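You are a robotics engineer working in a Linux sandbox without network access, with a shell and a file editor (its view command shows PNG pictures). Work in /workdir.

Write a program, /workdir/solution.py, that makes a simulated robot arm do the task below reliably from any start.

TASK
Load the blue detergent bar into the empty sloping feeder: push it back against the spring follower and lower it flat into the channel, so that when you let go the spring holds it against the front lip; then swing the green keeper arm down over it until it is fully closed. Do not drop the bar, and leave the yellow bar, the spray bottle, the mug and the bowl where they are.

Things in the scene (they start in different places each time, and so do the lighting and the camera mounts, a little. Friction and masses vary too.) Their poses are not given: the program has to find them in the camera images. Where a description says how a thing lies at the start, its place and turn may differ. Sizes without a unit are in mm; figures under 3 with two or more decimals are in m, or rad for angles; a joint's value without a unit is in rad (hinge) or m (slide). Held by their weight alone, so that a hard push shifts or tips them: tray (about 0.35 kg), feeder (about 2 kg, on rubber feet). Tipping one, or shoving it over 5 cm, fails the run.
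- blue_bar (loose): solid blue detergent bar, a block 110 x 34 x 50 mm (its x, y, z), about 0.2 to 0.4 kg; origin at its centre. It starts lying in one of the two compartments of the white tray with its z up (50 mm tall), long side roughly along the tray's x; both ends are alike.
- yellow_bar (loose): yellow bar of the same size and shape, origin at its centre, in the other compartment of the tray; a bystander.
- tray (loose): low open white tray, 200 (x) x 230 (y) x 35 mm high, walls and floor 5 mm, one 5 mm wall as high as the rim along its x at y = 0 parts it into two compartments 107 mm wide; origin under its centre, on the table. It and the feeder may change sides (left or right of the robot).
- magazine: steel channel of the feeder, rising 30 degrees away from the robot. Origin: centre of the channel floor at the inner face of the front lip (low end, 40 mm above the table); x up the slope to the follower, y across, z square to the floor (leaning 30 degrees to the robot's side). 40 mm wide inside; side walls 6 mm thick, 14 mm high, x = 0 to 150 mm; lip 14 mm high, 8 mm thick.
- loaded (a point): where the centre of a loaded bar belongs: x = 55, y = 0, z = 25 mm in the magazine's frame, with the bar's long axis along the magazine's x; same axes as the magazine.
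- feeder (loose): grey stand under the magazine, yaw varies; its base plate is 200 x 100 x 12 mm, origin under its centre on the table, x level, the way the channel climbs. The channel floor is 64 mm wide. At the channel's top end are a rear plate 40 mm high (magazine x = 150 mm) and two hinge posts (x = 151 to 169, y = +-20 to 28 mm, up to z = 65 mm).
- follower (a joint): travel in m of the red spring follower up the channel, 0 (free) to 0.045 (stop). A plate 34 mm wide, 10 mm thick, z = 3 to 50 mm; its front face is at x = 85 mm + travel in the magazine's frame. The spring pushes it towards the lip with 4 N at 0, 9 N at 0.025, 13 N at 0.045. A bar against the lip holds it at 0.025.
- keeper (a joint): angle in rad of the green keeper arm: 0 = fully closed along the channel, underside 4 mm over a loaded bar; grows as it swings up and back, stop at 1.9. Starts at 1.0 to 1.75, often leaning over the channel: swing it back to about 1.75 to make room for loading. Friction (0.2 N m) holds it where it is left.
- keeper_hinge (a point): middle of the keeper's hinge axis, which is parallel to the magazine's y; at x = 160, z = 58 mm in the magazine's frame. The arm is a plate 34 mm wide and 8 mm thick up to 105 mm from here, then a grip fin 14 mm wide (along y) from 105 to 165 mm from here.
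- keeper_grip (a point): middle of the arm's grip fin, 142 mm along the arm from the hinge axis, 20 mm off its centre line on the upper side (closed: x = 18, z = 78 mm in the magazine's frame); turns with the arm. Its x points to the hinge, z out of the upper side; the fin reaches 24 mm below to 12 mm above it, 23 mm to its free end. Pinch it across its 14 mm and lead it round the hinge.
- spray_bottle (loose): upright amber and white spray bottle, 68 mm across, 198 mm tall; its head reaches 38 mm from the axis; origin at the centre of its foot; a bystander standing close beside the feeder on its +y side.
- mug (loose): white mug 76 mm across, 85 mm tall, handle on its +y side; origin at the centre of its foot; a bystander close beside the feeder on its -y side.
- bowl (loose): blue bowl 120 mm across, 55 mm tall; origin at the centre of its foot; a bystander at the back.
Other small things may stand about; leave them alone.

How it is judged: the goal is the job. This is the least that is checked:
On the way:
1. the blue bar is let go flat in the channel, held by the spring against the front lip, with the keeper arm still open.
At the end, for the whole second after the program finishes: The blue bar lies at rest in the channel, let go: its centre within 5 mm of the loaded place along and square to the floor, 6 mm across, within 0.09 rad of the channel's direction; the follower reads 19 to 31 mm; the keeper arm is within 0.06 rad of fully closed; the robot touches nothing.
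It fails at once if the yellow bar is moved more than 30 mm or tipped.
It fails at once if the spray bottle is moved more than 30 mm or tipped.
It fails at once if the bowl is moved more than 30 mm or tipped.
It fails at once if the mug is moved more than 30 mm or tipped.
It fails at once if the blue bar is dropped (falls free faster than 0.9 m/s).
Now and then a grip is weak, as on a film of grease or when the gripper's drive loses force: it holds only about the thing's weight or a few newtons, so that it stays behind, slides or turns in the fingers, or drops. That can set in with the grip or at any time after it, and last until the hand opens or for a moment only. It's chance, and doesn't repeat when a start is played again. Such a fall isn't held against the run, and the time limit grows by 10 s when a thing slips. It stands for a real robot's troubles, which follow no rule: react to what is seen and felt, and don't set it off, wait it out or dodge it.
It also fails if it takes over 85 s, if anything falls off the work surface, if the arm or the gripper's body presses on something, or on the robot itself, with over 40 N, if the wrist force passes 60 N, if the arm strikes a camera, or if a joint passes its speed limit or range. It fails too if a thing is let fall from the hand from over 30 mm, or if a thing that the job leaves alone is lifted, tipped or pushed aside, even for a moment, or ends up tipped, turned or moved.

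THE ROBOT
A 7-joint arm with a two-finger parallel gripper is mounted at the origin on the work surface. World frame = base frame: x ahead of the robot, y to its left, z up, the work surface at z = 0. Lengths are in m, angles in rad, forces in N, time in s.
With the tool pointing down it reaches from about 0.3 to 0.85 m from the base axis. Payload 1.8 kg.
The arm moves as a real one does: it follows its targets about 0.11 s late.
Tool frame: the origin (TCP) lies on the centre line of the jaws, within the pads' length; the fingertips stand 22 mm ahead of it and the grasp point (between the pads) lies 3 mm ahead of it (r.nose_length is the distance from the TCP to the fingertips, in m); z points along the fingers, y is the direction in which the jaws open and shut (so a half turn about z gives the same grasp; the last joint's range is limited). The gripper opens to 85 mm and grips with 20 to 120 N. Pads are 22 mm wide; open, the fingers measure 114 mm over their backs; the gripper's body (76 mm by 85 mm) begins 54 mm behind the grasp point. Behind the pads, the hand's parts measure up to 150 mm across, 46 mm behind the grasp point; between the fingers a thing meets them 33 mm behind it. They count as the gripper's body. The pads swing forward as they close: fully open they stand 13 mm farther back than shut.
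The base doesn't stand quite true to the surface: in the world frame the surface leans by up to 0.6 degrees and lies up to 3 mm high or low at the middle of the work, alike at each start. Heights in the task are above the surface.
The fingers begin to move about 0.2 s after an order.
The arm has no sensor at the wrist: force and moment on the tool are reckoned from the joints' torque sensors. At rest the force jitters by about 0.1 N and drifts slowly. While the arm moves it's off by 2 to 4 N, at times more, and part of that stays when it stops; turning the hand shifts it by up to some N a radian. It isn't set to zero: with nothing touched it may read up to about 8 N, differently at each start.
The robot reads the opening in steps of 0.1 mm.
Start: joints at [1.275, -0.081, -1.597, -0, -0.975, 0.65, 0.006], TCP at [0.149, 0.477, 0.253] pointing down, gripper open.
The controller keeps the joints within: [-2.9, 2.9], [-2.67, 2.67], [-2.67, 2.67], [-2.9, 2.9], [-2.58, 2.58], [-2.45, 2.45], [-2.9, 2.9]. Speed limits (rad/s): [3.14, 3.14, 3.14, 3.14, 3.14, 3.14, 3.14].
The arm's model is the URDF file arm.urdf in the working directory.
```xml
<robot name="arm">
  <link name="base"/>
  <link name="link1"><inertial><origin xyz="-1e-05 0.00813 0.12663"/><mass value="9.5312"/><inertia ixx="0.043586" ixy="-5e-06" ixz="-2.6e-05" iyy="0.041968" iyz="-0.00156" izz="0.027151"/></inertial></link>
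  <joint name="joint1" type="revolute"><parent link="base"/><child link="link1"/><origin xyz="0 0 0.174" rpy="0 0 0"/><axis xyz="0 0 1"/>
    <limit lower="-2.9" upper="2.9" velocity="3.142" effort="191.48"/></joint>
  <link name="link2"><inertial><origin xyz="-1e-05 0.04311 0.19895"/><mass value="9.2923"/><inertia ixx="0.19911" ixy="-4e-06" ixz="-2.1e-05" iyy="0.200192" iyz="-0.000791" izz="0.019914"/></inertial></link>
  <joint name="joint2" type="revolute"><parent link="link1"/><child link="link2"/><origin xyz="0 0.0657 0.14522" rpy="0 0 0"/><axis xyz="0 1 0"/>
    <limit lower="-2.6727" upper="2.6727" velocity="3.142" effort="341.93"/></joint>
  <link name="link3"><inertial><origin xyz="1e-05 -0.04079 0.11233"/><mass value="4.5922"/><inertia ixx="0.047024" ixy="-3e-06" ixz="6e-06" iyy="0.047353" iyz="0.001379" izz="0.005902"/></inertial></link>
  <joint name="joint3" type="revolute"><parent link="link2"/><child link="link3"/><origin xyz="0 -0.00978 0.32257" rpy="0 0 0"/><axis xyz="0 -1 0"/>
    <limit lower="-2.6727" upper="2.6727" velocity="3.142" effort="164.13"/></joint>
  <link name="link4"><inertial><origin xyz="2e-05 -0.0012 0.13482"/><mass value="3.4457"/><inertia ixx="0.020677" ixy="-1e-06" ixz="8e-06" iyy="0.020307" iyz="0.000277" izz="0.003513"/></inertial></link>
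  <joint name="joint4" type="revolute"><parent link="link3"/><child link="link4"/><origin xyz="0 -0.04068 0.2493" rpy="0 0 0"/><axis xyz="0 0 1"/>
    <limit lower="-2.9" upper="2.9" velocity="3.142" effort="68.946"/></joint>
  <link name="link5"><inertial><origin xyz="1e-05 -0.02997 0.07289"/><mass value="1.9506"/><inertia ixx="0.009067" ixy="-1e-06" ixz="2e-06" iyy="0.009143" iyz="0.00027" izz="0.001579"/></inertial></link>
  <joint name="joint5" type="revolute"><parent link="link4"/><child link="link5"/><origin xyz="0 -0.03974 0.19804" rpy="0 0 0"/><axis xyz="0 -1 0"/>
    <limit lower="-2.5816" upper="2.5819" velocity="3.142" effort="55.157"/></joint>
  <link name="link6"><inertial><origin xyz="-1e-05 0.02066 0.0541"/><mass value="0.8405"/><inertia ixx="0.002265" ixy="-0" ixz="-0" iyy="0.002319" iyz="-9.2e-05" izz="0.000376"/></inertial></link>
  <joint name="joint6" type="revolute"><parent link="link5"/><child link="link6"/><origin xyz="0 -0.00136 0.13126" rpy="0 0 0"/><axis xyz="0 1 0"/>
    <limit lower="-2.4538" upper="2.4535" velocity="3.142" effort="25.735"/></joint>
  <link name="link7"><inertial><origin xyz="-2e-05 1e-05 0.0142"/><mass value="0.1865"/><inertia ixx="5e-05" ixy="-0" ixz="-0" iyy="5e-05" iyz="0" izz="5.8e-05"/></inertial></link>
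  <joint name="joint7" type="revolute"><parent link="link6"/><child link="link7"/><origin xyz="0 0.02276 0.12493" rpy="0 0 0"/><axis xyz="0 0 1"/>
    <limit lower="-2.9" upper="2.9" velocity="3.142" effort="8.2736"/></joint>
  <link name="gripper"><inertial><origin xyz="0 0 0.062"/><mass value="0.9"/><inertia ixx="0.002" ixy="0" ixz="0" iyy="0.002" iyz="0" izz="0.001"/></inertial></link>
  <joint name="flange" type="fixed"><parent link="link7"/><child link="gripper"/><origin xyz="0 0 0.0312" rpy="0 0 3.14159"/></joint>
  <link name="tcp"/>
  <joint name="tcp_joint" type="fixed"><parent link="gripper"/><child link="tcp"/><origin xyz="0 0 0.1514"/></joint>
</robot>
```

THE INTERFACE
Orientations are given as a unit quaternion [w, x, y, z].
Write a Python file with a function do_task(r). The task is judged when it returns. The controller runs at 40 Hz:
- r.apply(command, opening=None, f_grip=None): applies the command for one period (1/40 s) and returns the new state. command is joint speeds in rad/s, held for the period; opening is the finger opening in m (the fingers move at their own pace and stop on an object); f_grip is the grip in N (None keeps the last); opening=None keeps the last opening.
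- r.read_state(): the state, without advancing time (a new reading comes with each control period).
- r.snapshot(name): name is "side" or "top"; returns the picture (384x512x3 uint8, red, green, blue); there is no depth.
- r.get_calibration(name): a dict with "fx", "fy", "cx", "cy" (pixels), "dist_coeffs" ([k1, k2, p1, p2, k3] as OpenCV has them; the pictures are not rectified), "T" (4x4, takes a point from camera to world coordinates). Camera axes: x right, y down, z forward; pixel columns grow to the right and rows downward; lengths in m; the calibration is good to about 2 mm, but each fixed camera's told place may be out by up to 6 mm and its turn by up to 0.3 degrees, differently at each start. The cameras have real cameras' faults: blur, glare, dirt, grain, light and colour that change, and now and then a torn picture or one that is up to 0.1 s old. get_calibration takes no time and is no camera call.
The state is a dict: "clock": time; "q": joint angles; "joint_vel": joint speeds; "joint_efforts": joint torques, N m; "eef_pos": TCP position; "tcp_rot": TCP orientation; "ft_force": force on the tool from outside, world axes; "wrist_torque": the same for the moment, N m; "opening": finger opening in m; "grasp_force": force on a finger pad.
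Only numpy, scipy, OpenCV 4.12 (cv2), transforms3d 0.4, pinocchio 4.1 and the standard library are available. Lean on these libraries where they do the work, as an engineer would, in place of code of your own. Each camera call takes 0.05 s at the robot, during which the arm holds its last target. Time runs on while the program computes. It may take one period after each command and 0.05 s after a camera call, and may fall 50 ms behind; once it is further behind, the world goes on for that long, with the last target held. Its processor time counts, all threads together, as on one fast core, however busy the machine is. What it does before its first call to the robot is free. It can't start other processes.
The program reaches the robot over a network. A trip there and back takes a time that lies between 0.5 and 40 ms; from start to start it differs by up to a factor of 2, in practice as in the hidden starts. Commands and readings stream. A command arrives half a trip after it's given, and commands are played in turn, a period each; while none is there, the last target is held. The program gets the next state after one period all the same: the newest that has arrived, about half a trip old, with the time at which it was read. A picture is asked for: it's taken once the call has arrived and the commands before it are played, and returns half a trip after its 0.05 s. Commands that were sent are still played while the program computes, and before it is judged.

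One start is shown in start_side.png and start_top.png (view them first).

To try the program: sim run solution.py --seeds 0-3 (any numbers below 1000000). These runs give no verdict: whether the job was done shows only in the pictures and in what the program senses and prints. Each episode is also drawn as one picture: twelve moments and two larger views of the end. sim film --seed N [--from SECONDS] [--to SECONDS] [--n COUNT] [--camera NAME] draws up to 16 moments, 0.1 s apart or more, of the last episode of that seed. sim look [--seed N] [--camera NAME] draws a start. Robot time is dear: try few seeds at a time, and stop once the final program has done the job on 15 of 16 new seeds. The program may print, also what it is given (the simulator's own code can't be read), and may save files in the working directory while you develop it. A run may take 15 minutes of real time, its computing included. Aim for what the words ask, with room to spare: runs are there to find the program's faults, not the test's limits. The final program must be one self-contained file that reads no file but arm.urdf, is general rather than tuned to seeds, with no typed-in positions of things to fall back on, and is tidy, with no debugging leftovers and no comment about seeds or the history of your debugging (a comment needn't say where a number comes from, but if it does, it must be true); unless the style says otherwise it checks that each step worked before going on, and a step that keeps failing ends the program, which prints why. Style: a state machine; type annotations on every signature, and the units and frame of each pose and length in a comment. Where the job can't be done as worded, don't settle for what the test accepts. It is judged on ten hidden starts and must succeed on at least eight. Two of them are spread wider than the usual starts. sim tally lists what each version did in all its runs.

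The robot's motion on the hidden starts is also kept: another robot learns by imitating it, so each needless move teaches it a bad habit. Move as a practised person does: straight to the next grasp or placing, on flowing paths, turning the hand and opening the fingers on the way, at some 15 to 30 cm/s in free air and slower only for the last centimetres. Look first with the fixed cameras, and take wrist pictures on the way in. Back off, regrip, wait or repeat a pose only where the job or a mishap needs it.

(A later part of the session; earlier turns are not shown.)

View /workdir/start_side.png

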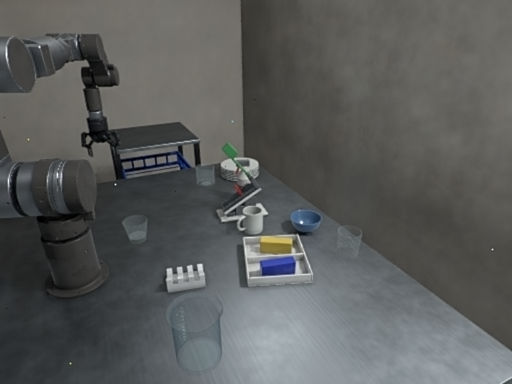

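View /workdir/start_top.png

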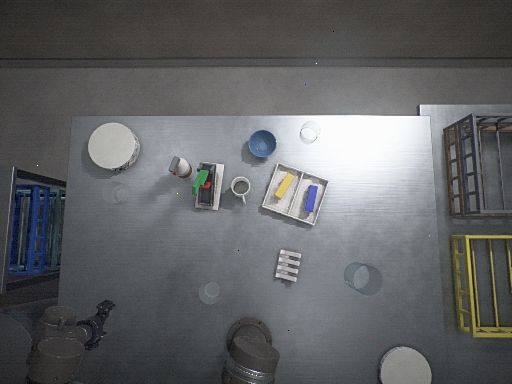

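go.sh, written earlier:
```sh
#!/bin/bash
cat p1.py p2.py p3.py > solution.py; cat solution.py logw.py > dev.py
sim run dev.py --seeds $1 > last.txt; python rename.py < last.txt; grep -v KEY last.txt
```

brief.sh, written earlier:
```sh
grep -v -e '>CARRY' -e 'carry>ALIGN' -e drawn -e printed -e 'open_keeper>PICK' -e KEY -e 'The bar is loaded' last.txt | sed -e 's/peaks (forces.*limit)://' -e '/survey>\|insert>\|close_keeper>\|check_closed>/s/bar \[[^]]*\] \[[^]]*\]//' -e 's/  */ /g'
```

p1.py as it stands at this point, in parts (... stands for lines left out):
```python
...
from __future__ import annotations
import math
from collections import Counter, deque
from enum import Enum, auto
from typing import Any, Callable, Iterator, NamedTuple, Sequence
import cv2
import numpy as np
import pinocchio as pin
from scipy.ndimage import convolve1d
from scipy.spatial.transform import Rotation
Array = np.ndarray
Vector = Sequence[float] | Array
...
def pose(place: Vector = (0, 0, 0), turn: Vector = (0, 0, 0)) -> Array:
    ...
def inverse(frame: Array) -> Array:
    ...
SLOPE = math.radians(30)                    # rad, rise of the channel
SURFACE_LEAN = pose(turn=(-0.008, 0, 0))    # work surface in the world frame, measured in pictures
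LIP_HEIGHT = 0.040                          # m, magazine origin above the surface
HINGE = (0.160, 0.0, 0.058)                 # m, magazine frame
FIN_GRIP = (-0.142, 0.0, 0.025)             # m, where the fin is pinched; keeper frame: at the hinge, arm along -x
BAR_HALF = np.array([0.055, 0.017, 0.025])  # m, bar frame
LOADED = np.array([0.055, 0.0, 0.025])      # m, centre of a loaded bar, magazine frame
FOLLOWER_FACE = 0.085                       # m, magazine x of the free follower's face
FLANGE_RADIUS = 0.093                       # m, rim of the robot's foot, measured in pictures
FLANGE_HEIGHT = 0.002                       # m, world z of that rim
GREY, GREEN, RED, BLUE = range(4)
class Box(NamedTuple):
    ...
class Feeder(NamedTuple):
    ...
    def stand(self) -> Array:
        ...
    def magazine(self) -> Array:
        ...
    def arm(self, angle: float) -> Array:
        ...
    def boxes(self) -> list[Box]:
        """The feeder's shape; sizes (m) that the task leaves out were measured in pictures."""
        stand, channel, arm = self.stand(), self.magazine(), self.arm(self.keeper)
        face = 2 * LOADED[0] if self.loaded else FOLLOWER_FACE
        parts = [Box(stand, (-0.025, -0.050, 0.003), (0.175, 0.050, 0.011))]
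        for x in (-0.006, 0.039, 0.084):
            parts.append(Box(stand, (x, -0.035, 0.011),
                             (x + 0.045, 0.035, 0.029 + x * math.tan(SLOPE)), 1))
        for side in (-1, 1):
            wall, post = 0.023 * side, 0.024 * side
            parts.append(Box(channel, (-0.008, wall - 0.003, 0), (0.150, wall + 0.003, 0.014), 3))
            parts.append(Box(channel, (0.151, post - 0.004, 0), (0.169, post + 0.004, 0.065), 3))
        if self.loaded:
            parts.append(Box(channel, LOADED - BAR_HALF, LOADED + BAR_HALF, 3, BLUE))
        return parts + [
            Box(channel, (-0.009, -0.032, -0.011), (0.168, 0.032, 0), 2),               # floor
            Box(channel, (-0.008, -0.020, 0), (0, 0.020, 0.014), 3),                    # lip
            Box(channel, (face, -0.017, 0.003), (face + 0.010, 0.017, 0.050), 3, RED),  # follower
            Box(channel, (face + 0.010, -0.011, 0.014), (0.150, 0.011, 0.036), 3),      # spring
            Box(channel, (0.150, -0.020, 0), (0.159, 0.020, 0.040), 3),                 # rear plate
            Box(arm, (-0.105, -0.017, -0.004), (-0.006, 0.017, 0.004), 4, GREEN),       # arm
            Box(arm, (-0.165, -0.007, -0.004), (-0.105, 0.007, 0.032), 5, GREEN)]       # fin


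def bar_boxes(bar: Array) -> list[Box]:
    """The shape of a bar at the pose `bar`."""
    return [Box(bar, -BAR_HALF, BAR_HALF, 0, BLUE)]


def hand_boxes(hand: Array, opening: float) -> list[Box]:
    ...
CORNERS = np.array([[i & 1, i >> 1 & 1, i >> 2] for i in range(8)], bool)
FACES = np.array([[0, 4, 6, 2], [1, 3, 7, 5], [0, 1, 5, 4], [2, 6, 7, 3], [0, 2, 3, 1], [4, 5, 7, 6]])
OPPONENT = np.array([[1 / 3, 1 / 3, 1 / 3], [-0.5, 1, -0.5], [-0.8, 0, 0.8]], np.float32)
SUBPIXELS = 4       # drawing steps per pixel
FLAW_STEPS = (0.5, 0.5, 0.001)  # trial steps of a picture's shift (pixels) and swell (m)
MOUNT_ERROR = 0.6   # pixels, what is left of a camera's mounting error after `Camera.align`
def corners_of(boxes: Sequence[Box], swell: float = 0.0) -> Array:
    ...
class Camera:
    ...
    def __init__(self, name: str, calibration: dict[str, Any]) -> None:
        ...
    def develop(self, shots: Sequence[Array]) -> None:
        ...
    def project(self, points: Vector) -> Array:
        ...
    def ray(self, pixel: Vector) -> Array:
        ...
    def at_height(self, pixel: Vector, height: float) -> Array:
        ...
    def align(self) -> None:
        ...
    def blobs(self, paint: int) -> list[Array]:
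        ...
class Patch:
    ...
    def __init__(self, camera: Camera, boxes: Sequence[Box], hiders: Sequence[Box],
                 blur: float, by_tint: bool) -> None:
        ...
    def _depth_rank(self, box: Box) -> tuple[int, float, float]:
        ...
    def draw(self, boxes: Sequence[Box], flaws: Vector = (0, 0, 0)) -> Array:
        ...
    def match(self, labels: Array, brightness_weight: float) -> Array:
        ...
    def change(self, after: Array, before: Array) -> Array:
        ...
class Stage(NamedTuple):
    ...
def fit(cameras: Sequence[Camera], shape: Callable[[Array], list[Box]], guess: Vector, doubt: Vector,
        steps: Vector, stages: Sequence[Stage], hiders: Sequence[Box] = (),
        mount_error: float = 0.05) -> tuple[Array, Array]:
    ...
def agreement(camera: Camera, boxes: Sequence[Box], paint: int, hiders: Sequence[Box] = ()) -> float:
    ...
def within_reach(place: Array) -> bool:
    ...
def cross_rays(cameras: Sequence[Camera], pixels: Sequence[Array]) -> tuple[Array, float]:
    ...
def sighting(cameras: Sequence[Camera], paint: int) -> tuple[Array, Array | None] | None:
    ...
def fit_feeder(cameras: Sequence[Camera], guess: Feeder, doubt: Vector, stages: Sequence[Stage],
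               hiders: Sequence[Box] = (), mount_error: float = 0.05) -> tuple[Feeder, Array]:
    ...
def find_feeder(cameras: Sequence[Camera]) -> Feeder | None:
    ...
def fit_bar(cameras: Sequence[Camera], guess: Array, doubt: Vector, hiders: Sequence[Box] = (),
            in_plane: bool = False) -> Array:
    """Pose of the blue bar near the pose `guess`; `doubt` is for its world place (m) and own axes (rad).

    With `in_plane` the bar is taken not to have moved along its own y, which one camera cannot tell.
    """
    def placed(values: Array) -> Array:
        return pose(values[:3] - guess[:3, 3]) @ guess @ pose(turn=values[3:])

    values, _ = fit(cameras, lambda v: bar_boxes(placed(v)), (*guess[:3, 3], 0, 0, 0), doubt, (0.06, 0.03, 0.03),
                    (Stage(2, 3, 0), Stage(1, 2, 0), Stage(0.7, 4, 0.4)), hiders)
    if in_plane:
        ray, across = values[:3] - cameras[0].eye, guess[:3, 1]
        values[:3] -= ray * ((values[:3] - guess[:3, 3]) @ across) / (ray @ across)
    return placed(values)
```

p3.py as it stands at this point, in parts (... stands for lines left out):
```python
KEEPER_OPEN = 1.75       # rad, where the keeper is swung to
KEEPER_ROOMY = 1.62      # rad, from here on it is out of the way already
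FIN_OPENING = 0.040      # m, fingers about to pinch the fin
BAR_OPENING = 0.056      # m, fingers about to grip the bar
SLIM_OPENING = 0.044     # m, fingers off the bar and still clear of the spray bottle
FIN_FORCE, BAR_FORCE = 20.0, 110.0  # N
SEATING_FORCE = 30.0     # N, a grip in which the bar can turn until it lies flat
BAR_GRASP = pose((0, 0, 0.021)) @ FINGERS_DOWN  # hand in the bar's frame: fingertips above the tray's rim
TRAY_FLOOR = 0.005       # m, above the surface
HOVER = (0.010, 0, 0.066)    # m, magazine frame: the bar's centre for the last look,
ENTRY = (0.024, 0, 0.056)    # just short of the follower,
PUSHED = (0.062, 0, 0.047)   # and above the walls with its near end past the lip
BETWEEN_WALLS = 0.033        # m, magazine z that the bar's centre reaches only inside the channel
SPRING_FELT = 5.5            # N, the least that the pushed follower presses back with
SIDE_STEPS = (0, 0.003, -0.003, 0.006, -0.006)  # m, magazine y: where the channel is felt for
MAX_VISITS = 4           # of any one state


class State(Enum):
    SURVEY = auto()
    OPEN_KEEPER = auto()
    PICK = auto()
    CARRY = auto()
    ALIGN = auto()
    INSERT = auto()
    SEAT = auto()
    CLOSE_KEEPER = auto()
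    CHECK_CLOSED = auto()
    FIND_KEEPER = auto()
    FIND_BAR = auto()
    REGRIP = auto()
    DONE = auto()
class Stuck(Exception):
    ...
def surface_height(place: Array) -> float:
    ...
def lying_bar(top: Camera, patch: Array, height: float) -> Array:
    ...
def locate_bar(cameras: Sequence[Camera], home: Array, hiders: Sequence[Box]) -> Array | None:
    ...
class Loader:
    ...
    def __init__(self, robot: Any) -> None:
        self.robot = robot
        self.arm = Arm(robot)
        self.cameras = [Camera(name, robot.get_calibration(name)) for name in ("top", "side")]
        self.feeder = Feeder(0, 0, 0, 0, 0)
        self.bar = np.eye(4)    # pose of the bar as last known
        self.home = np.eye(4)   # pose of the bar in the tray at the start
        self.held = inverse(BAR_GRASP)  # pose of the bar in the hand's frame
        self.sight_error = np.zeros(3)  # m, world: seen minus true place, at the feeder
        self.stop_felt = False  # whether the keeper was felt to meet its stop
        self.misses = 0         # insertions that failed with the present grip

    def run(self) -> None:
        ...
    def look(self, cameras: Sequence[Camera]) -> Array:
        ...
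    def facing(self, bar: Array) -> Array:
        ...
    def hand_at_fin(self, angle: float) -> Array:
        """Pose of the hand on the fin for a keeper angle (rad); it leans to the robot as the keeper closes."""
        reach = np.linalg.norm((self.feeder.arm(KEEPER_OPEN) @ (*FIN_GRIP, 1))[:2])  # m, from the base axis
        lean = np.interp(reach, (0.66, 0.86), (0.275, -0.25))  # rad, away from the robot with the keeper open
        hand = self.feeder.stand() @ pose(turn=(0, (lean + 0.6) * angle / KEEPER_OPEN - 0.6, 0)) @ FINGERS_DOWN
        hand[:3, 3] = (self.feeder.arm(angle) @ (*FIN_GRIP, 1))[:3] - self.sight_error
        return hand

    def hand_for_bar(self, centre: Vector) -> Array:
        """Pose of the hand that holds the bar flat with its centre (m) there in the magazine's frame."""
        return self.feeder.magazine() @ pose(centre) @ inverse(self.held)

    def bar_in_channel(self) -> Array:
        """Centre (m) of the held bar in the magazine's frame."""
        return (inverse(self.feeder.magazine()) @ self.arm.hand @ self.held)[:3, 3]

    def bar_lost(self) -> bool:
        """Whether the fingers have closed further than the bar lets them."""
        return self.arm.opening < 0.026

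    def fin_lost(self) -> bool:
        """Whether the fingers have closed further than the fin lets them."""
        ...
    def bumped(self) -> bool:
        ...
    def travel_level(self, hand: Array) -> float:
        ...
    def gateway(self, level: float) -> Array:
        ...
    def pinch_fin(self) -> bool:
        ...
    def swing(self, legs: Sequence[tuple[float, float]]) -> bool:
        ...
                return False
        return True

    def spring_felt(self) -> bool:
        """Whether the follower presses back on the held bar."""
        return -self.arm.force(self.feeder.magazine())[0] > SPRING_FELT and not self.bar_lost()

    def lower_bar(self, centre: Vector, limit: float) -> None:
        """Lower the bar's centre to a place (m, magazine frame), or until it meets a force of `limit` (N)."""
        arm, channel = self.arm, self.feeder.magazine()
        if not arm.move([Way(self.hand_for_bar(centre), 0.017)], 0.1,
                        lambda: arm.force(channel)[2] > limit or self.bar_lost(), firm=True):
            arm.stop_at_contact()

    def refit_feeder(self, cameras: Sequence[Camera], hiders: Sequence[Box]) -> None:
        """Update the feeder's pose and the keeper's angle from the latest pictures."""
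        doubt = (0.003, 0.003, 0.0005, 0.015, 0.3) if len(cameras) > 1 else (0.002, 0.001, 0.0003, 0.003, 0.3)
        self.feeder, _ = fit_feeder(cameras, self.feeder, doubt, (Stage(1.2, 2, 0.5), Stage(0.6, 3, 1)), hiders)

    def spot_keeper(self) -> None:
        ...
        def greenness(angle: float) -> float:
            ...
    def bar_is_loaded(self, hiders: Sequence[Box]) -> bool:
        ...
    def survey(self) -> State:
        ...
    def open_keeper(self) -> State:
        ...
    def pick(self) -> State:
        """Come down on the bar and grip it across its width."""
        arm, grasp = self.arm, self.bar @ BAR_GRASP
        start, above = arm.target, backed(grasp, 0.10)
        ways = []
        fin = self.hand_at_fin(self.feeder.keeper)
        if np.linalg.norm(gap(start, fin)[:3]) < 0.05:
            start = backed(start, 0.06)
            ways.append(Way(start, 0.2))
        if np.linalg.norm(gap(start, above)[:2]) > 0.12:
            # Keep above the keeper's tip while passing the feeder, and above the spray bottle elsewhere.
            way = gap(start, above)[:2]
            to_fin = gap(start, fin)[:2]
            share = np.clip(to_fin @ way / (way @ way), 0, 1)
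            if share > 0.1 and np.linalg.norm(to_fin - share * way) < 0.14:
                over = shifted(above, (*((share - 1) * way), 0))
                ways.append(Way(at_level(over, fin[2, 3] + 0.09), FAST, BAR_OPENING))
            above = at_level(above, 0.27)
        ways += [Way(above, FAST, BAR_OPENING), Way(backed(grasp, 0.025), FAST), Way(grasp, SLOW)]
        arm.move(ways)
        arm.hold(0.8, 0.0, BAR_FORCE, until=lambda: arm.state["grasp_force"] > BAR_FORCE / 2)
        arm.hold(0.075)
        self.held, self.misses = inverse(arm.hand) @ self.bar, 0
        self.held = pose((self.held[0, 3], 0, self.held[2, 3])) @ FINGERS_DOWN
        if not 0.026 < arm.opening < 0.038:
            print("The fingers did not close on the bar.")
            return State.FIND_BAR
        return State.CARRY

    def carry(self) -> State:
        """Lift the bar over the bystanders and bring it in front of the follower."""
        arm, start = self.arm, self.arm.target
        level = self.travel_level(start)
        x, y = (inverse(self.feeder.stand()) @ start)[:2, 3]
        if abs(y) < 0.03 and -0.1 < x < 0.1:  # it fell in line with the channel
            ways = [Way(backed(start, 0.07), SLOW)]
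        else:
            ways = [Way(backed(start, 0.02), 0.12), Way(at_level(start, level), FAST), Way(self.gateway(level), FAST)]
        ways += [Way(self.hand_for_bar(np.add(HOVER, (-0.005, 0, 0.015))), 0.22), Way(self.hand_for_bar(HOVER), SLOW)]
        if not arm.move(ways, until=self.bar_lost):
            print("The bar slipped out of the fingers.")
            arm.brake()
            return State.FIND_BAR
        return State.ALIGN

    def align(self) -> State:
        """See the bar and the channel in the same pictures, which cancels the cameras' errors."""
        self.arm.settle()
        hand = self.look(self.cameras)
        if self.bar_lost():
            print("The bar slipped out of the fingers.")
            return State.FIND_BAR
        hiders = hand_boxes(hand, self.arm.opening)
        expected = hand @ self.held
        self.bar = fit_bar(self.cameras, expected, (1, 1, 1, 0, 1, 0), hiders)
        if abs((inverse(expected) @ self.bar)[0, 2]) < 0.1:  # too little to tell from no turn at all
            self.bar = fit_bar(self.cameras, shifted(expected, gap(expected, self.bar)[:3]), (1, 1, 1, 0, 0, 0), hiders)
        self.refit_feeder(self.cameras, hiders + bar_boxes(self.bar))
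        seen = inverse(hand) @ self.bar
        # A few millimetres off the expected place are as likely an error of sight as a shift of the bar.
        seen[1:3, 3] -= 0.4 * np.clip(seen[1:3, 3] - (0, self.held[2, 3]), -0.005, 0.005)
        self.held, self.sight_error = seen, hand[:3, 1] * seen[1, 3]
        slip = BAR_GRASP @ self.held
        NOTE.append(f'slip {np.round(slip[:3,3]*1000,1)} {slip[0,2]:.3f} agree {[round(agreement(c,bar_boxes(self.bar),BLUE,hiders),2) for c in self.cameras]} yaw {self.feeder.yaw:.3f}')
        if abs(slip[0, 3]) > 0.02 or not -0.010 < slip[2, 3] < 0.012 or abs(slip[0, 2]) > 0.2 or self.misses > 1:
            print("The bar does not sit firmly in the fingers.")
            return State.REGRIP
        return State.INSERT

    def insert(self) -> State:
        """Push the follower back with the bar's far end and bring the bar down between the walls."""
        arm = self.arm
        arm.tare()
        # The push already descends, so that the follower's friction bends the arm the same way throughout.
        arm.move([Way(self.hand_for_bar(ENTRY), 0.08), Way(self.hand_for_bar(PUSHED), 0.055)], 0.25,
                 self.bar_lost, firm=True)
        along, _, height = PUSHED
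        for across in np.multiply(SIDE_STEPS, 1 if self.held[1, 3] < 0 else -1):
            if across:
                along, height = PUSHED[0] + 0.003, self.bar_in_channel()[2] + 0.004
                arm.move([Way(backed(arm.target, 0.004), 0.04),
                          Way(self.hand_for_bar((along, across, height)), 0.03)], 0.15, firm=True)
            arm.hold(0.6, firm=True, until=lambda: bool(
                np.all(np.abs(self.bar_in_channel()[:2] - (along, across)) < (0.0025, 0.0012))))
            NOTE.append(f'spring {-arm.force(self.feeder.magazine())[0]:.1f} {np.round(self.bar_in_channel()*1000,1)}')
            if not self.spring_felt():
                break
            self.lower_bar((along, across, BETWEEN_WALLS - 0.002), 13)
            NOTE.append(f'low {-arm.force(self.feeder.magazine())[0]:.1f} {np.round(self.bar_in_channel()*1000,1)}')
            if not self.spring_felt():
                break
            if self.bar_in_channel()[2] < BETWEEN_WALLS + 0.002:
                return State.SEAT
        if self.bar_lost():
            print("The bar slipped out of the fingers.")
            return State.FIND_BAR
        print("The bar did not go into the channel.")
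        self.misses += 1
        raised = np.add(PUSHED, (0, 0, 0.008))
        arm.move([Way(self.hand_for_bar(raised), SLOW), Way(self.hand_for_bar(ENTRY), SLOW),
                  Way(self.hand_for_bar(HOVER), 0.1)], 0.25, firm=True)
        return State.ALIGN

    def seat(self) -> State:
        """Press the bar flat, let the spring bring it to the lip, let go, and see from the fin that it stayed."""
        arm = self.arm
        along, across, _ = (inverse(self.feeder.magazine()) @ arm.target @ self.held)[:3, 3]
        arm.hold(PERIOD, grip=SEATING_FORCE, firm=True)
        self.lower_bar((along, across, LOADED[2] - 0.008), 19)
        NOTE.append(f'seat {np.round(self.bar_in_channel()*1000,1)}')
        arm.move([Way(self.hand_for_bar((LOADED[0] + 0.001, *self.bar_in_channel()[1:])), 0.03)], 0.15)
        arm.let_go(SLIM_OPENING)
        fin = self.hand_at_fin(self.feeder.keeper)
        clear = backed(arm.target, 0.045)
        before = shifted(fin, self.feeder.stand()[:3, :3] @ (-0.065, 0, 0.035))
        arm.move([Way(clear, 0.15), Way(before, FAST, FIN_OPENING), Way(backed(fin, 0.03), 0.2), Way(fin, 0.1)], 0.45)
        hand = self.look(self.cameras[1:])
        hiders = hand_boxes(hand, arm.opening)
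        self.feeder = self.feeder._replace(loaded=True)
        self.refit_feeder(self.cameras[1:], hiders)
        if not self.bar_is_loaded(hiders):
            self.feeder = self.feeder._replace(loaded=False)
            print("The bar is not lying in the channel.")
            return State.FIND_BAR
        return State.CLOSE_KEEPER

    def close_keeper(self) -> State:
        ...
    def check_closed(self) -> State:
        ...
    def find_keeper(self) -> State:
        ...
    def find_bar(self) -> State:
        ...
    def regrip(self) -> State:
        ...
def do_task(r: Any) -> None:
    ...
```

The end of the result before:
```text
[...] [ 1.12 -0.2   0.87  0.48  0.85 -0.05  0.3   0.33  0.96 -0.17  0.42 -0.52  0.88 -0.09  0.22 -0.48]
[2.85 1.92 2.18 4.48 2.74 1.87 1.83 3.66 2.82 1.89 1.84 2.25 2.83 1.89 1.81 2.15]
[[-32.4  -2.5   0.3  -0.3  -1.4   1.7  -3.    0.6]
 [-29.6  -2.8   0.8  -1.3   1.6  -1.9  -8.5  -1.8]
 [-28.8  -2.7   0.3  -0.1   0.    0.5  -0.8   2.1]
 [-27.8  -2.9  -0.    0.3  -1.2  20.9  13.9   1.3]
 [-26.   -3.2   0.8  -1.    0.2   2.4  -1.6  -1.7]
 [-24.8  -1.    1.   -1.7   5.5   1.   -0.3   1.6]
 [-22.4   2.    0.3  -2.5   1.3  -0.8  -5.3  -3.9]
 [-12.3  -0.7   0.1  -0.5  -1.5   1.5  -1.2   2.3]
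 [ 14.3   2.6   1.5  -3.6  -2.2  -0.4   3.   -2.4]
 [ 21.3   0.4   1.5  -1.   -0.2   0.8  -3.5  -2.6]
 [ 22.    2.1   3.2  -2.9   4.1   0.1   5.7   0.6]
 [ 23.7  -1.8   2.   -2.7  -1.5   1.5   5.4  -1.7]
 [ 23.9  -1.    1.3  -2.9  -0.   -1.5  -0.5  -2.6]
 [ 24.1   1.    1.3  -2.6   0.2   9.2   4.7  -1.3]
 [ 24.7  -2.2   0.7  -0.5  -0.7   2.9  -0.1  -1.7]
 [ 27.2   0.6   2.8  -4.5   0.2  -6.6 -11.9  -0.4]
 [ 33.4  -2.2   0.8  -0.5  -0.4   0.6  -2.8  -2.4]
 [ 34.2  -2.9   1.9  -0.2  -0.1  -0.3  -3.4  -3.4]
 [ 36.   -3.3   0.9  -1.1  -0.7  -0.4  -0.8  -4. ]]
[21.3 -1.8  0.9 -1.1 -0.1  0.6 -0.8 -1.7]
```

```bash
cd /workdir; python - <<'E'
def sub(a,b,new):
    global s
    i=s.index(a); j=s.index(b,i); s=s[:i]+new+s[j:]
def rep(a,b):
    global s
    assert a in s,a; s=s.replace(a,b)
s=open('p1.py').read()
rep('''    """The shape of a bar at the pose `bar`."""
    return [Box(bar, -BAR_HALF, BAR_HALF, 0, BLUE)]''','''    """A bar at the pose `bar`, in four lengths so that glare or lens dirt may colour each differently."""
    quarter = BAR_HALF / (4, 1, 1)
    return [Box(bar @ pose((i * quarter[0], 0, 0)), -quarter, quarter, 0, BLUE) for i in (-3, -1, 1, 3)]''')
rep("(Stage(2, 3, 0), Stage(1, 2, 0), Stage(0.7, 4, 0.4))","(Stage(2, 3, 0), Stage(1.2, 3, 0.15), Stage(0.7, 4, 0.15))")
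rep("-0.032, -0.011)","-0.032, -0.012)")
open('p1.py','w').write(s)
s=open('p3.py').read()
sub("HOVER =","SIDE_STEPS",'''SPRING_FELT = 6.5        # N, the least that the pushed follower presses back with
''')
rep("\n\nclass State(Enum)",'''

class Toe(NamedTuple):
    """How the held bar is placed: by the middle of its far bottom edge, in the magazine's frame."""
    x: float      # m
    z: float      # m
    pitch: float  # rad, far end down


HOVER = Toe(0.060, 0.036, 0.2)       # for the last look
OVER_WALLS = Toe(0.070, 0.020, 0.2)  # just short of the follower
DIPPED = Toe(0.070, 0.006, 0.2)      # between the walls, the rest of the bar above the lip
PUSHED = Toe(0.116, 0.007, 0.13)     # the near end past the lip
LEVEL = Toe(0.117, 0.003, 0.0)
PRESSED = Toe(0.116, -0.008, 0.0)    # aimed at until the floor is felt
INSIDE = 0.009  # m, magazine z that a bottom edge gets below only between the walls


class State(Enum)''')
rep("    INSERT = auto()\n","    DIP = auto()\n    PUSH = auto()\n    WITHDRAW = auto()\n")
sub("    def hand_for_bar","    def bar_lost",'''    def hand_for_bar(self, toe: Toe) -> Array:
        """Pose of the hand that holds the bar there."""
        edge = self.feeder.magazine() @ pose((toe.x, self.across, toe.z), (0, toe.pitch, 0))
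        return edge @ pose(BAR_HALF * (-1, 0, 1)) @ inverse(self.held)

    def bottom_edge(self, end: int) -> Array:
        """Middle (m, magazine frame) of the held bar's far (1) or near (-1) bottom edge."""
        return (inverse(self.feeder.magazine()) @ self.arm.hand @ self.held @ pose(BAR_HALF * (end, 0, -1)))[:3, 3]

''')
sub("    def lower_bar","    def refit_feeder",'''    def lower_bar(self, legs: Sequence[tuple[Toe, float]], limit: float, firm: bool = True) -> None:
        """Lower the bar through (place, speed in m/s) legs, or until it meets a force of `limit` (N)."""
        arm, channel = self.arm, self.feeder.magazine()

        def landed() -> bool:
            return arm.force(channel)[2] > limit or self.bar_lost()

        ways = [Way(self.hand_for_bar(toe), speed) for toe, speed in legs]
        if not arm.move(ways, 0.15, landed, firm) or arm.hold(0.05, until=landed, firm=firm):
            arm.stop_at_contact()

''')
rep("Way(self.hand_for_bar(np.add(HOVER, (-0.005, 0, 0.015))), 0.22), Way(self.hand_for_bar(HOVER), SLOW)]","Way(shifted(hover, (0, 0, 0.015)), 0.22), Way(hover, SLOW)]")
rep("        arm, start = self.arm, self.arm.target\n        level = self.travel_level(start)","        arm, start, hover = self.arm, self.arm.target, self.hand_for_bar(HOVER)\n        level = self.travel_level(start)")
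rep("        self.misses = 0         #","        self.across = 0.0       # m, magazine y at which the bar is put in\n        self.misses = 0         #")
rep("self.held, self.misses = inverse(arm.hand) @ self.bar, 0","self.held, self.across, self.misses = inverse(arm.hand) @ self.bar, 0.0, 0")
rep("[0, 2]) < 0.1:  # too","[0, 2]) < 0.08:  # too")
rep("return State.INSERT","return State.DIP")
sub("    def insert(","        fin = self.hand_at_fin(self.feeder.keeper)\n        clear",'''    def dip(self) -> State:
        """Dip the bar's far end between the walls, which then guide it; step aside if it lands on one."""
        arm, legs = self.arm, []
        arm.tare()
        for self.across in np.multiply(SIDE_STEPS, 1 if self.held[1, 3] < 0 else -1):
            self.lower_bar([(OVER_WALLS, 0.06), (DIPPED, 0.022)], 7, firm=False)
            NOTE.append(f'dip {np.round(self.bottom_edge(1)*1000,1)} {np.round(arm.force(self.feeder.magazine()),1)}')
            if self.bar_lost():
                break
            if self.bottom_edge(1)[2] < INSIDE:
                return State.PUSH
            arm.move([Way(self.hand_for_bar(OVER_WALLS), 0.05)], 0.15)
        print("The bar did not go between the walls.")
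        return State.WITHDRAW

    def push(self) -> State:
        """Push the follower back with the bar's far end, then swing the near end down behind the lip."""
        arm, channel = self.arm, self.feeder.magazine()
        for further in (0, 0.004):
            pushed = PUSHED._replace(x=PUSHED.x + further)
            if not arm.move([Way(self.hand_for_bar(pushed), 0.055)], 0.25, firm=True,
                            until=lambda: self.bar_lost() or np.linalg.norm(arm.force(channel)) > 35):
                break
            arm.hold(0.6, firm=True, until=lambda: self.bottom_edge(1)[0] > pushed.x - 0.003)
            NOTE.append(f'pushed {np.round(self.bottom_edge(1)*1000,1)} {np.round(arm.force(channel),1)}')
            if not self.spring_felt():
                break
            self.lower_bar([(LEVEL._replace(x=LEVEL.x + further), 0.04)], 13)
            NOTE.append(f'heel {np.round(self.bottom_edge(-1)*1000,1)} {np.round(arm.force(channel),1)}')
            if not self.spring_felt():
                break
            if self.bottom_edge(-1)[2] < INSIDE:
                return State.SEAT
        print("The bar did not get behind the lip.")
        return State.WITHDRAW

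    def withdraw(self) -> State:
        """Take the bar back out of the channel for another look."""
        arm = self.arm
        self.misses += 1
        if not self.bar_lost():
            toe = Toe(self.bottom_edge(1)[0], OVER_WALLS.z, OVER_WALLS.pitch)
            arm.move([Way(self.hand_for_bar(place), SLOW) for place in (toe, OVER_WALLS, HOVER)], 0.25)
        self.across = 0.0
        return State.ALIGN

    def seat(self) -> State:
        """Press the bar flat, let the spring bring it to the lip, let go, and see from the fin that it stayed."""
        arm = self.arm
        arm.hold(PERIOD, grip=SEATING_FORCE, firm=True)
        self.lower_bar([(PRESSED, 0.016)], 19)
        _, self.across, floor = self.bottom_edge(1)
        NOTE.append(f'seat {np.round(self.bottom_edge(1)*1000,1)} {np.round(arm.force(self.feeder.magazine()),1)}')
        arm.move([Way(self.hand_for_bar(Toe(2 * LOADED[0] + 0.001, floor, 0)), 0.03)], 0.15)
        arm.let_go(SLIM_OPENING)
''')
rep("arm, legs = self.arm, []","arm = self.arm")
open('p3.py','w').write(s)
E
sed -i "s/survey>\\\\|insert>/survey>\\\\|dip>\\\\|push>/" brief.sh; ./go.sh 12,13,23,19,24-31 >/dev/null; bash brief.sh
```

```text
seed 12: ran (28.9 s, 0.77 s of it while the program computed)
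 {'wrist_N': 32.8, 'joint_speed': 0.45}
 0.9 survey>OPEN_KEEPER k=1.30 
 15.3 align>DIP k=1.75 bar [19.7 -2.4 72.2] [-0.1 11.5 -0.2] slip [ 6.8 -1.3 0.8] -0.000 agree [0.99, 0.99] yaw -0.225
 16.4 dip>PUSH k=1.75 dip [69.9 -0.4 6.5] [0. 0.2 0.1]
 18.5 push>SEAT k=1.75 pushed [115.4 -1.2 7.1] [-11. -0.8 -4.1] heel [7.2 3.3 4.1] [-9.2 -2.3 7.4]
 22.3 seat>CLOSE_KEEPER k=1.74 bar [55.6 0. 31.5] [ 0. -0.1 -0. ] seat [115.5 3.3 0.8] [-13.1 -1.3 23.3] agree 0.96
 26.4 close_keeper>CHECK_CLOSED k=1.74 stop True 3.1
 27.6 check_closed>DONE k=0.03 
seed 13: ran (62.3 s, 2.53 s of it while the program computed)
 {'wrist_N': 33.06, 'joint_speed': 0.6}
 0.9 survey>PICK k=1.73 
 10.8 align>DIP k=1.72 bar [13.1 -1. 73. ] [ 0.4 11.5 0.8] slip [1.4 0.1 0.5] -0.000 agree [0.93, 0.91] yaw -0.178
 12.0 dip>PUSH k=1.72 dip [69.6 -0.4 6.3] [-1. -0.5 -1. ]
 13.9 push>SEAT k=1.72 pushed [113.2 -2.6 5.7] [-11.1 0.9 -0.8] heel [10.1 -0.5 8. ] [-8.8 -4.3 15.8]
 The bar is not lying in the channel.
 17.2 seat>FIND_BAR k=1.76 bar [46.3 0. 30.7] [ 0. 4.1 -0. ] seat [120.6 -0.5 6.7] [-7. -6.2 21.4] agree 0.32
 20.4 find_bar>PICK k=1.76 bar [-38.3 -0.9 39.7] [-1. -2.8 0.9] locate [0.817, 0.936, 0.71, 0.881, 0.7]
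 26.5 align>DIP k=1.72 bar [ 8.1 -1.3 71.3] [ 0.4 11.5 0.8] slip [-1.7 -0.4 -1.4] -0.000 agree [0.92, 0.9] yaw -0.195
 27.8 dip>PUSH k=1.72 dip [69. -0.1 6.2] [0.5 0.8 0.8]
 29.7 push>SEAT k=1.72 pushed [113.1 -3.5 5.6] [-10.5 0.7 -2.9] heel [10.7 -0.3 8.3] [-9.1 -6.6 20.7]
 The bar is not lying in the channel.
 33.0 seat>FIND_BAR k=1.75 bar [47.4 0. 29.9] [ 0. 8.9 -0. ] seat [121.4 1.2 6.4] [-6.6 -5.1 19.8] agree 0.36
 36.3 find_bar>PICK k=1.75 bar [-35.4 2.1 39.7] [-0.1 -2.7 0.7] locate [0.794, 0.94, 0.686, 0.862, 0.703]
 42.3 align>DIP k=1.72 bar [ 7.3 -0.5 70.8] [ 0.5 11.5 1.1] slip [-2.4 0.2 -1.6] 0.000 agree [0.93, 0.9] yaw -0.216
 43.5 dip>PUSH k=1.72 dip [69.1 -0.1 6.2] [ 0. 0.9 -0.7]
 The bar did not get behind the lip.
 45.6 push>WITHDRAW k=1.72 pushed [113.3 -1.7 5.9] [-11.1 1.4 -1.4] heel [10.7 1. 3.9] [-2. -5.8 5.4]
 47.5 withdraw>ALIGN k=1.72 bar [ 7.3 -0.5 70.8] [ 0.5 11.5 1.1]
 48.4 align>DIP k=1.75 bar [ 3.4 1.8 72.5] [-0.1 11.4 -0.4] slip [-4.6 0.3 -3.4] 0.000 agree [0.94, 0.91] yaw -0.208
 49.7 dip>PUSH k=1.75 dip [69.4 -0.3 6.3] [-0.7 -0.6 0.9]
 51.8 push>SEAT k=1.75 pushed [113.1 -2.1 5.6] [-9.3 2.2 -3. ] heel [ 7.1 -0.2 3.1] [-9.9 -1.7 2.4]
 55.7 seat>CLOSE_KEEPER k=1.71 bar [55.4 0. 24.3] [ 0. -2.1 -0. ] seat [118. 1.2 -1.2] [-7.1 -6.4 24.2] agree 0.94
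 59.7 close_keeper>CHECK_CLOSED k=1.71 stop True 5.6
 60.9 check_closed>DONE k=0.02 
seed 23: ran (31.53 s, 1.21 s of it while the program computed)
 {'wrist_N': 33.61, 'joint_speed': 0.52}
 1.0 survey>OPEN_KEEPER k=1.48 
 17.9 align>DIP k=1.75 bar [ 7.1 0.1 72.6] [-0.2 11.5 -0.6] slip [-4.1 -0.6 -0.8] -0.000 agree [0.97, 0.99] yaw -0.271
 19.1 dip>PUSH k=1.75 dip [69.4 0.3 6.1] [-0.7 0.4 -0.1]
 21.2 push>SEAT k=1.75 pushed [113.2 0.4 6.1] [-12.1 -4.1 -1.5] heel [6.6 1.1 3.6] [-9.7 -1.2 8.4]
 25.1 seat>CLOSE_KEEPER k=1.74 bar [55.6 -0. 23.1] [-0. -1.1 0. ] seat [115.1 0.8 -0.8] [-10.7 2. 23.3] agree 0.98
 29.0 close_keeper>CHECK_CLOSED k=1.74 stop True 4.9
 30.2 check_closed>DONE k=0.01 
seed 19: ran (27.46 s, 0.76 s of it while the program computed)
 {'wrist_N': 25.51, 'joint_speed': 0.4}
 0.8 survey>OPEN_KEEPER k=1.27 
 13.9 align>DIP k=1.75 bar [12.5 -0.6 74.5] [ 0.1 11.5 0.3] slip [-0.5 0.3 0.6] -0.000 agree [0.99, 0.97] yaw -0.324
 15.1 dip>PUSH k=1.75 dip [69.9 -0.3 6.4] [-0.4 -0.5 -1.8]
 17.1 push>SEAT k=1.75 pushed [114. 0.2 6.7] [-10.8 2.2 -1.7] heel [6.3 1.4 3.6] [-10. -1.6 4.6]
 20.9 seat>CLOSE_KEEPER k=1.74 bar [54.8 0. 30.3] [ 0. -0.1 -0. ] seat [118.4 1.6 1.7] [-4.9 -4.4 21.7] agree 0.96
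 25.0 close_keeper>CHECK_CLOSED k=1.74 stop True 6.9
 26.1 check_closed>DONE k=0.03 
seed 24: ran (29.11 s, 0.78 s of it while the program computed)
 {'wrist_N': 30.81, 'joint_speed': 0.57}
 0.9 survey>OPEN_KEEPER k=1.35 
 15.0 align>DIP k=1.75 bar [14. 0.9 75.8] [ 0. 11.5 0. ] slip [1.6 0.5 2.1] 0.000 agree [0.96, 0.95] yaw 0.000
 16.2 dip>PUSH k=1.75 dip [69.6 -0.4 6.4] [-0.8 -1.9 0.1]
 18.3 push>SEAT k=1.75 pushed [113.1 -0.9 5.9] [-12.5 3.1 -1.1] heel [ 9.2 -1. 4.5] [-9.8 -1.1 15.9]
 22.6 seat>CLOSE_KEEPER k=1.75 bar [55.6 0. 24.6] [ 0. -1.1 0. ] seat [114.3 -0.2 -8.4] [ 1.6 -8.5 6.7] agree 0.95
 26.6 close_keeper>CHECK_CLOSED k=1.75 stop True 4.6
 27.8 check_closed>DONE k=0.03 
seed 25: ran (36.94 s, 1.67 s of it while the program computed)
 {'wrist_N': 28.94, 'joint_speed': 0.47}
 1.0 survey>OPEN_KEEPER k=1.24 
 17.1 align>DIP k=1.74 bar [12.1 -0.9 68. ] [ 0. 11.5 -0. ] slip [ 1.4 -0.8 -2.7] -0.000 agree [0.97, 0.99] yaw -0.097
 18.2 dip>PUSH k=1.74 dip [69.6 0.6 6. ] [ 1.1 -0.7 1.1]
 The bar did not get behind the lip.
 20.3 push>WITHDRAW k=1.74 pushed [113.1 3.7 5.8] [-9.6 -2.5 -1.2] heel [ 9.4 -0.2 7.1] [-5.4 2.9 17.5]
 22.1 withdraw>ALIGN k=1.74 bar [12.1 -0.9 68. ] [ 0. 11.5 -0. ]
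 23.1 align>DIP k=1.76 bar [ 4.4 1.7 72.9] [-0.3 11.4 -0.6] slip [ 0.6 -0.4 -4. ] 0.000 agree [0.96, 0.99] yaw -0.086
 24.4 dip>PUSH k=1.76 dip [70. 0.3 6.5] [-0.9 0.2 2. ]
 26.5 push>SEAT k=1.76 pushed [113.2 1.2 6.3] [-10.8 -2.6 -1.4] heel [ 7.3 -1.3 3. ] [-10.4 2.5 5.1]
 30.6 seat>CLOSE_KEEPER k=1.75 bar [56.1 0. 22.1] [-0. -0.8 0. ] seat [117. -2.3 -2.1] [-10.9 1.7 23.3] agree 0.98
 34.4 close_keeper>CHECK_CLOSED k=1.75 stop True 5.9
 35.6 check_closed>DONE k=0.01 
seed 26: ran (31.17 s, 1.08 s of it while the program computed)
 {'wrist_N': 36.26, 'joint_speed': 0.53}
 1.0 survey>OPEN_KEEPER k=1.45 
 16.9 align>DIP k=1.75 bar [ 9.8 0.5 71.6] [-0.2 11.5 -0.5] slip [-1.5 -0.2 -0.5] 0.000 agree [0.94, 0.98] yaw 0.158
 18.1 dip>PUSH k=1.75 dip [69.6 0.5 6.3] [ 0.6 0.4 -0.8]
 20.3 push>SEAT k=1.75 pushed [113.1 3.7 5.3] [-9.8 -0.6 -2.3] heel [ 8.2 -0.9 3.2] [-6.8 1.7 -1.2]
 24.4 seat>CLOSE_KEEPER k=1.77 bar [56.7 0. 27.5] [-0. -3.1 -0. ] seat [116.6 -2.4 -3.4] [-9.8 1.1 28.2] agree 0.97
 28.6 close_keeper>CHECK_CLOSED k=1.77 stop True 15.4
 29.9 check_closed>DONE k=0.01 
seed 27: ran (23.72 s, 0.81 s of it while the program computed)
 {'wrist_N': 31.41, 'joint_speed': 0.46}
 0.9 survey>PICK k=1.74 
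 10.3 align>DIP k=1.73 bar [14.3 -1.2 73.6] [ 0. 11.5 0. ] slip [ 1.5 -0.6 0.9] -0.000 agree [0.97, 0.98] yaw -0.121
 11.4 dip>PUSH k=1.73 dip [69.4 -0.2 6.4] [-1.5 1.4 -0.8]
 13.5 push>SEAT k=1.73 pushed [113.2 -0. 6.3] [-13.1 4.1 -3. ] heel [6.3 0.2 3. ] [-10.4 0.9 4.5]
 17.3 seat>CLOSE_KEEPER k=1.73 bar [56. 0. 27.7] [-0. 0.5 -0. ] seat [116.3 0.4 1.6] [-14.7 -0.7 26.5] agree 0.98
 21.2 close_keeper>CHECK_CLOSED k=1.73 stop True 4.6
 22.4 check_closed>DONE k=0.02 
seed 28: ran (22.12 s, 0.92 s of it while the program computed)
 {'wrist_N': 41.92, 'joint_speed': 0.56}
 0.9 survey>PICK k=1.74 
 8.8 align>DIP k=1.74 bar [12. 0.5 67. ] [ 0.1 11.5 0.1] slip [ 0.7 0.3 -3.3] 0.000 agree [0.99, 0.99] yaw -0.328
 9.9 dip>PUSH k=1.74 dip [69.6 -0.4 6.3] [-1. -1.2 -1.1]
 12.1 push>SEAT k=1.74 pushed [113.1 -0.4 6. ] [-10.8 3.6 -1.2] heel [ 6.6 -1.5 3.1] [-11.3 -0.8 6.1]
 15.9 seat>CLOSE_KEEPER k=1.73 bar [55.8 -0. 25.3] [-0. -0.3 -0. ] seat [115.6 -1.3 0.7] [-13.3 -5.4 29. ] agree 0.98
 19.6 close_keeper>CHECK_CLOSED k=1.73 stop True 1.7
 20.8 check_closed>DONE k=0.02 
seed 29: ran (30.04 s, 1.05 s of it while the program computed)
 {'wrist_N': 36.1, 'joint_speed': 0.54}
 1.0 survey>OPEN_KEEPER k=1.19 
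 16.3 align>DIP k=1.73 bar [13.1 1.4 67.3] [ 0.3 11.5 0.6] slip [ 2.1 1.5 -3.1] -0.000 agree [0.98, 0.96] yaw -0.178
 17.4 dip>PUSH k=1.73 dip [69.5 0.4 6.2] [ 1.2 -0.8 -0.1]
 19.9 push>SEAT k=1.73 pushed [113. 2.7 5.7] [-10.4 -0.5 -4.2] heel [ 7.8 -0.6 3.5] [-8.8 2.1 6.2]
 23.8 seat>CLOSE_KEEPER k=1.74 bar [57. 0. 22.6] [ 0. -1. -0.] seat [115.6 -1. -1.2] [-8.7 3.7 26.6] agree 0.97
 27.5 close_keeper>CHECK_CLOSED k=1.74 stop True 5.5
 28.7 check_closed>DONE k=-0.01 
seed 30: ran (55.03 s, 2.79 s of it while the program computed)
 {'wrist_N': 25.01, 'joint_speed': 0.54}
 1.0 survey>OPEN_KEEPER k=1.19 
 16.7 align>DIP k=1.74 bar [14.7 4.1 63.4] [-0.1 11.5 -0.3] slip [ 3.9 1.7 -5.3] -0.000 agree [0.95, 0.99] yaw 0.073
 17.8 dip>PUSH k=1.74 dip [69.9 0.5 6.2] [-0.6 -0.4 0.3]
 The bar did not get behind the lip.
 19.7 push>WITHDRAW k=1.74 pushed [113.2 1.9 6.2] [-10.6 -1.8 -2.6] heel [ 9.1 -0.6 6.6] [-6.2 4. 19. ]
 21.6 withdraw>ALIGN k=1.74 bar [14.7 4.1 63.4] [-0.1 11.5 -0.3]
 22.5 align>DIP k=1.78 bar [ 7.9 3.2 71.8] [-0.4 11.4 -0.9] slip [ 3.4 1.2 -5.9] 0.000 agree [0.96, 0.99] yaw 0.091
 23.8 dip>PUSH k=1.78 dip [70.8 -0.6 7.1] [-0.8 -0.5 1.9]
 25.7 push>SEAT k=1.78 pushed [113. 1.6 6.5] [-10.4 -2.2 -2.7] heel [ 9.2 -1.5 6.5] [-6.8 4.7 17.6]
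 The bar is not lying in the channel.
 29.1 seat>FIND_BAR k=1.74 bar [46.7 0. 32.7] [-0. -7.2 0. ] seat [119.5 -1.4 5.6] [-4. 5.1 18.7] agree 0.27
 32.2 find_bar>PICK k=1.74 bar [-44. -4.1 42.3] [-20.3 0.2 -5.8] locate [0.909, 0.958, 0.871, 0.934, 0.697]
 38.6 align>DIP k=1.73 bar [ 8.1 4.6 73.2] [-0.3 11.5 -0.7] slip [-1.7 2.5 -0.3] -0.000 agree [0.98, 0.98] yaw 0.108
 44.5 dip>PUSH k=1.73 dip [69.8 -1.4 10.7] [-3.7 -0.7 9.3] dip [69.1 2.3 11.6] [-3.2 -2.4 10.9] dip [68.8 -4.7 10. ] [-3.5 -1.2 9. ] dip [69.8 6.4 12.6] [-3.6 0.4 10.6] dip [70.3 -6.6 7.5] [-0.5 2.1 5.9]
 The bar did not get behind the lip.
 46.3 push>WITHDRAW k=1.73 pushed [114.7 -2.2 5. ] [-8.1 0.6 -1.8] heel [10.4 -4.2 11.8] [-3.8 6. 16. ]
 48.1 withdraw>ALIGN k=1.73 bar [ 8.1 4.6 73.2] [-0.3 11.5 -0.7]
 49.0 align>DIP k=1.76 bar [ 6. -5.6 75.8] [ 0.1 11.4 0.2] slip [-1.9 2.6 -0.4] -0.000 agree [0.97, 0.98] yaw 0.105
 50.3 dip>PUSH k=1.76 dip [69.9 -1.1 6.9] [-1.2 -2.3 5.7]
 The bar did not get behind the lip.
 51.9 push>WITHDRAW k=1.76 pushed [113.7 4.5 4.7] [-9.9 -3.4 1.6] heel [10.2 3.4 13.9] [-4.2 4.7 15.1]
 53.6 withdraw>ALIGN k=1.76 bar [ 6. -5.6 75.8] [ 0.1 11.4 0.2]
 Giving up: ALIGN was tried 4 times without getting on.
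seed 31: ran (28.19 s, 0.73 s of it while the program computed)
 {'wrist_N': 32.39, 'joint_speed': 0.55}
 0.8 survey>OPEN_KEEPER k=1.53 
 14.8 align>DIP k=1.75 bar [15.7 0.1 72.4] [-0.1 11.5 -0.3] slip [ 3.6 -0.2 0.4] 0.000 agree [0.94, 0.99] yaw -0.015
 15.9 dip>PUSH k=1.75 dip [69.6 -0.4 6.3] [-0.2 -1.8 -0.4]
 18.0 push>SEAT k=1.75 pushed [113.1 -1.8 5.8] [-12.1 3.1 -0.8] heel [ 6.5 -0.9 3.2] [-9.5 -1.1 6.9]
 21.8 seat>CLOSE_KEEPER k=1.75 bar [54. 0. 27.8] [-0. 1.5 0. ] seat [115.5 -0.2 0. ] [-10.3 -3.3 24.9] agree 0.99
 25.7 close_keeper>CHECK_CLOSED k=1.75 stop True 3.4
 26.9 check_closed>DONE k=0.02 
12 run
```

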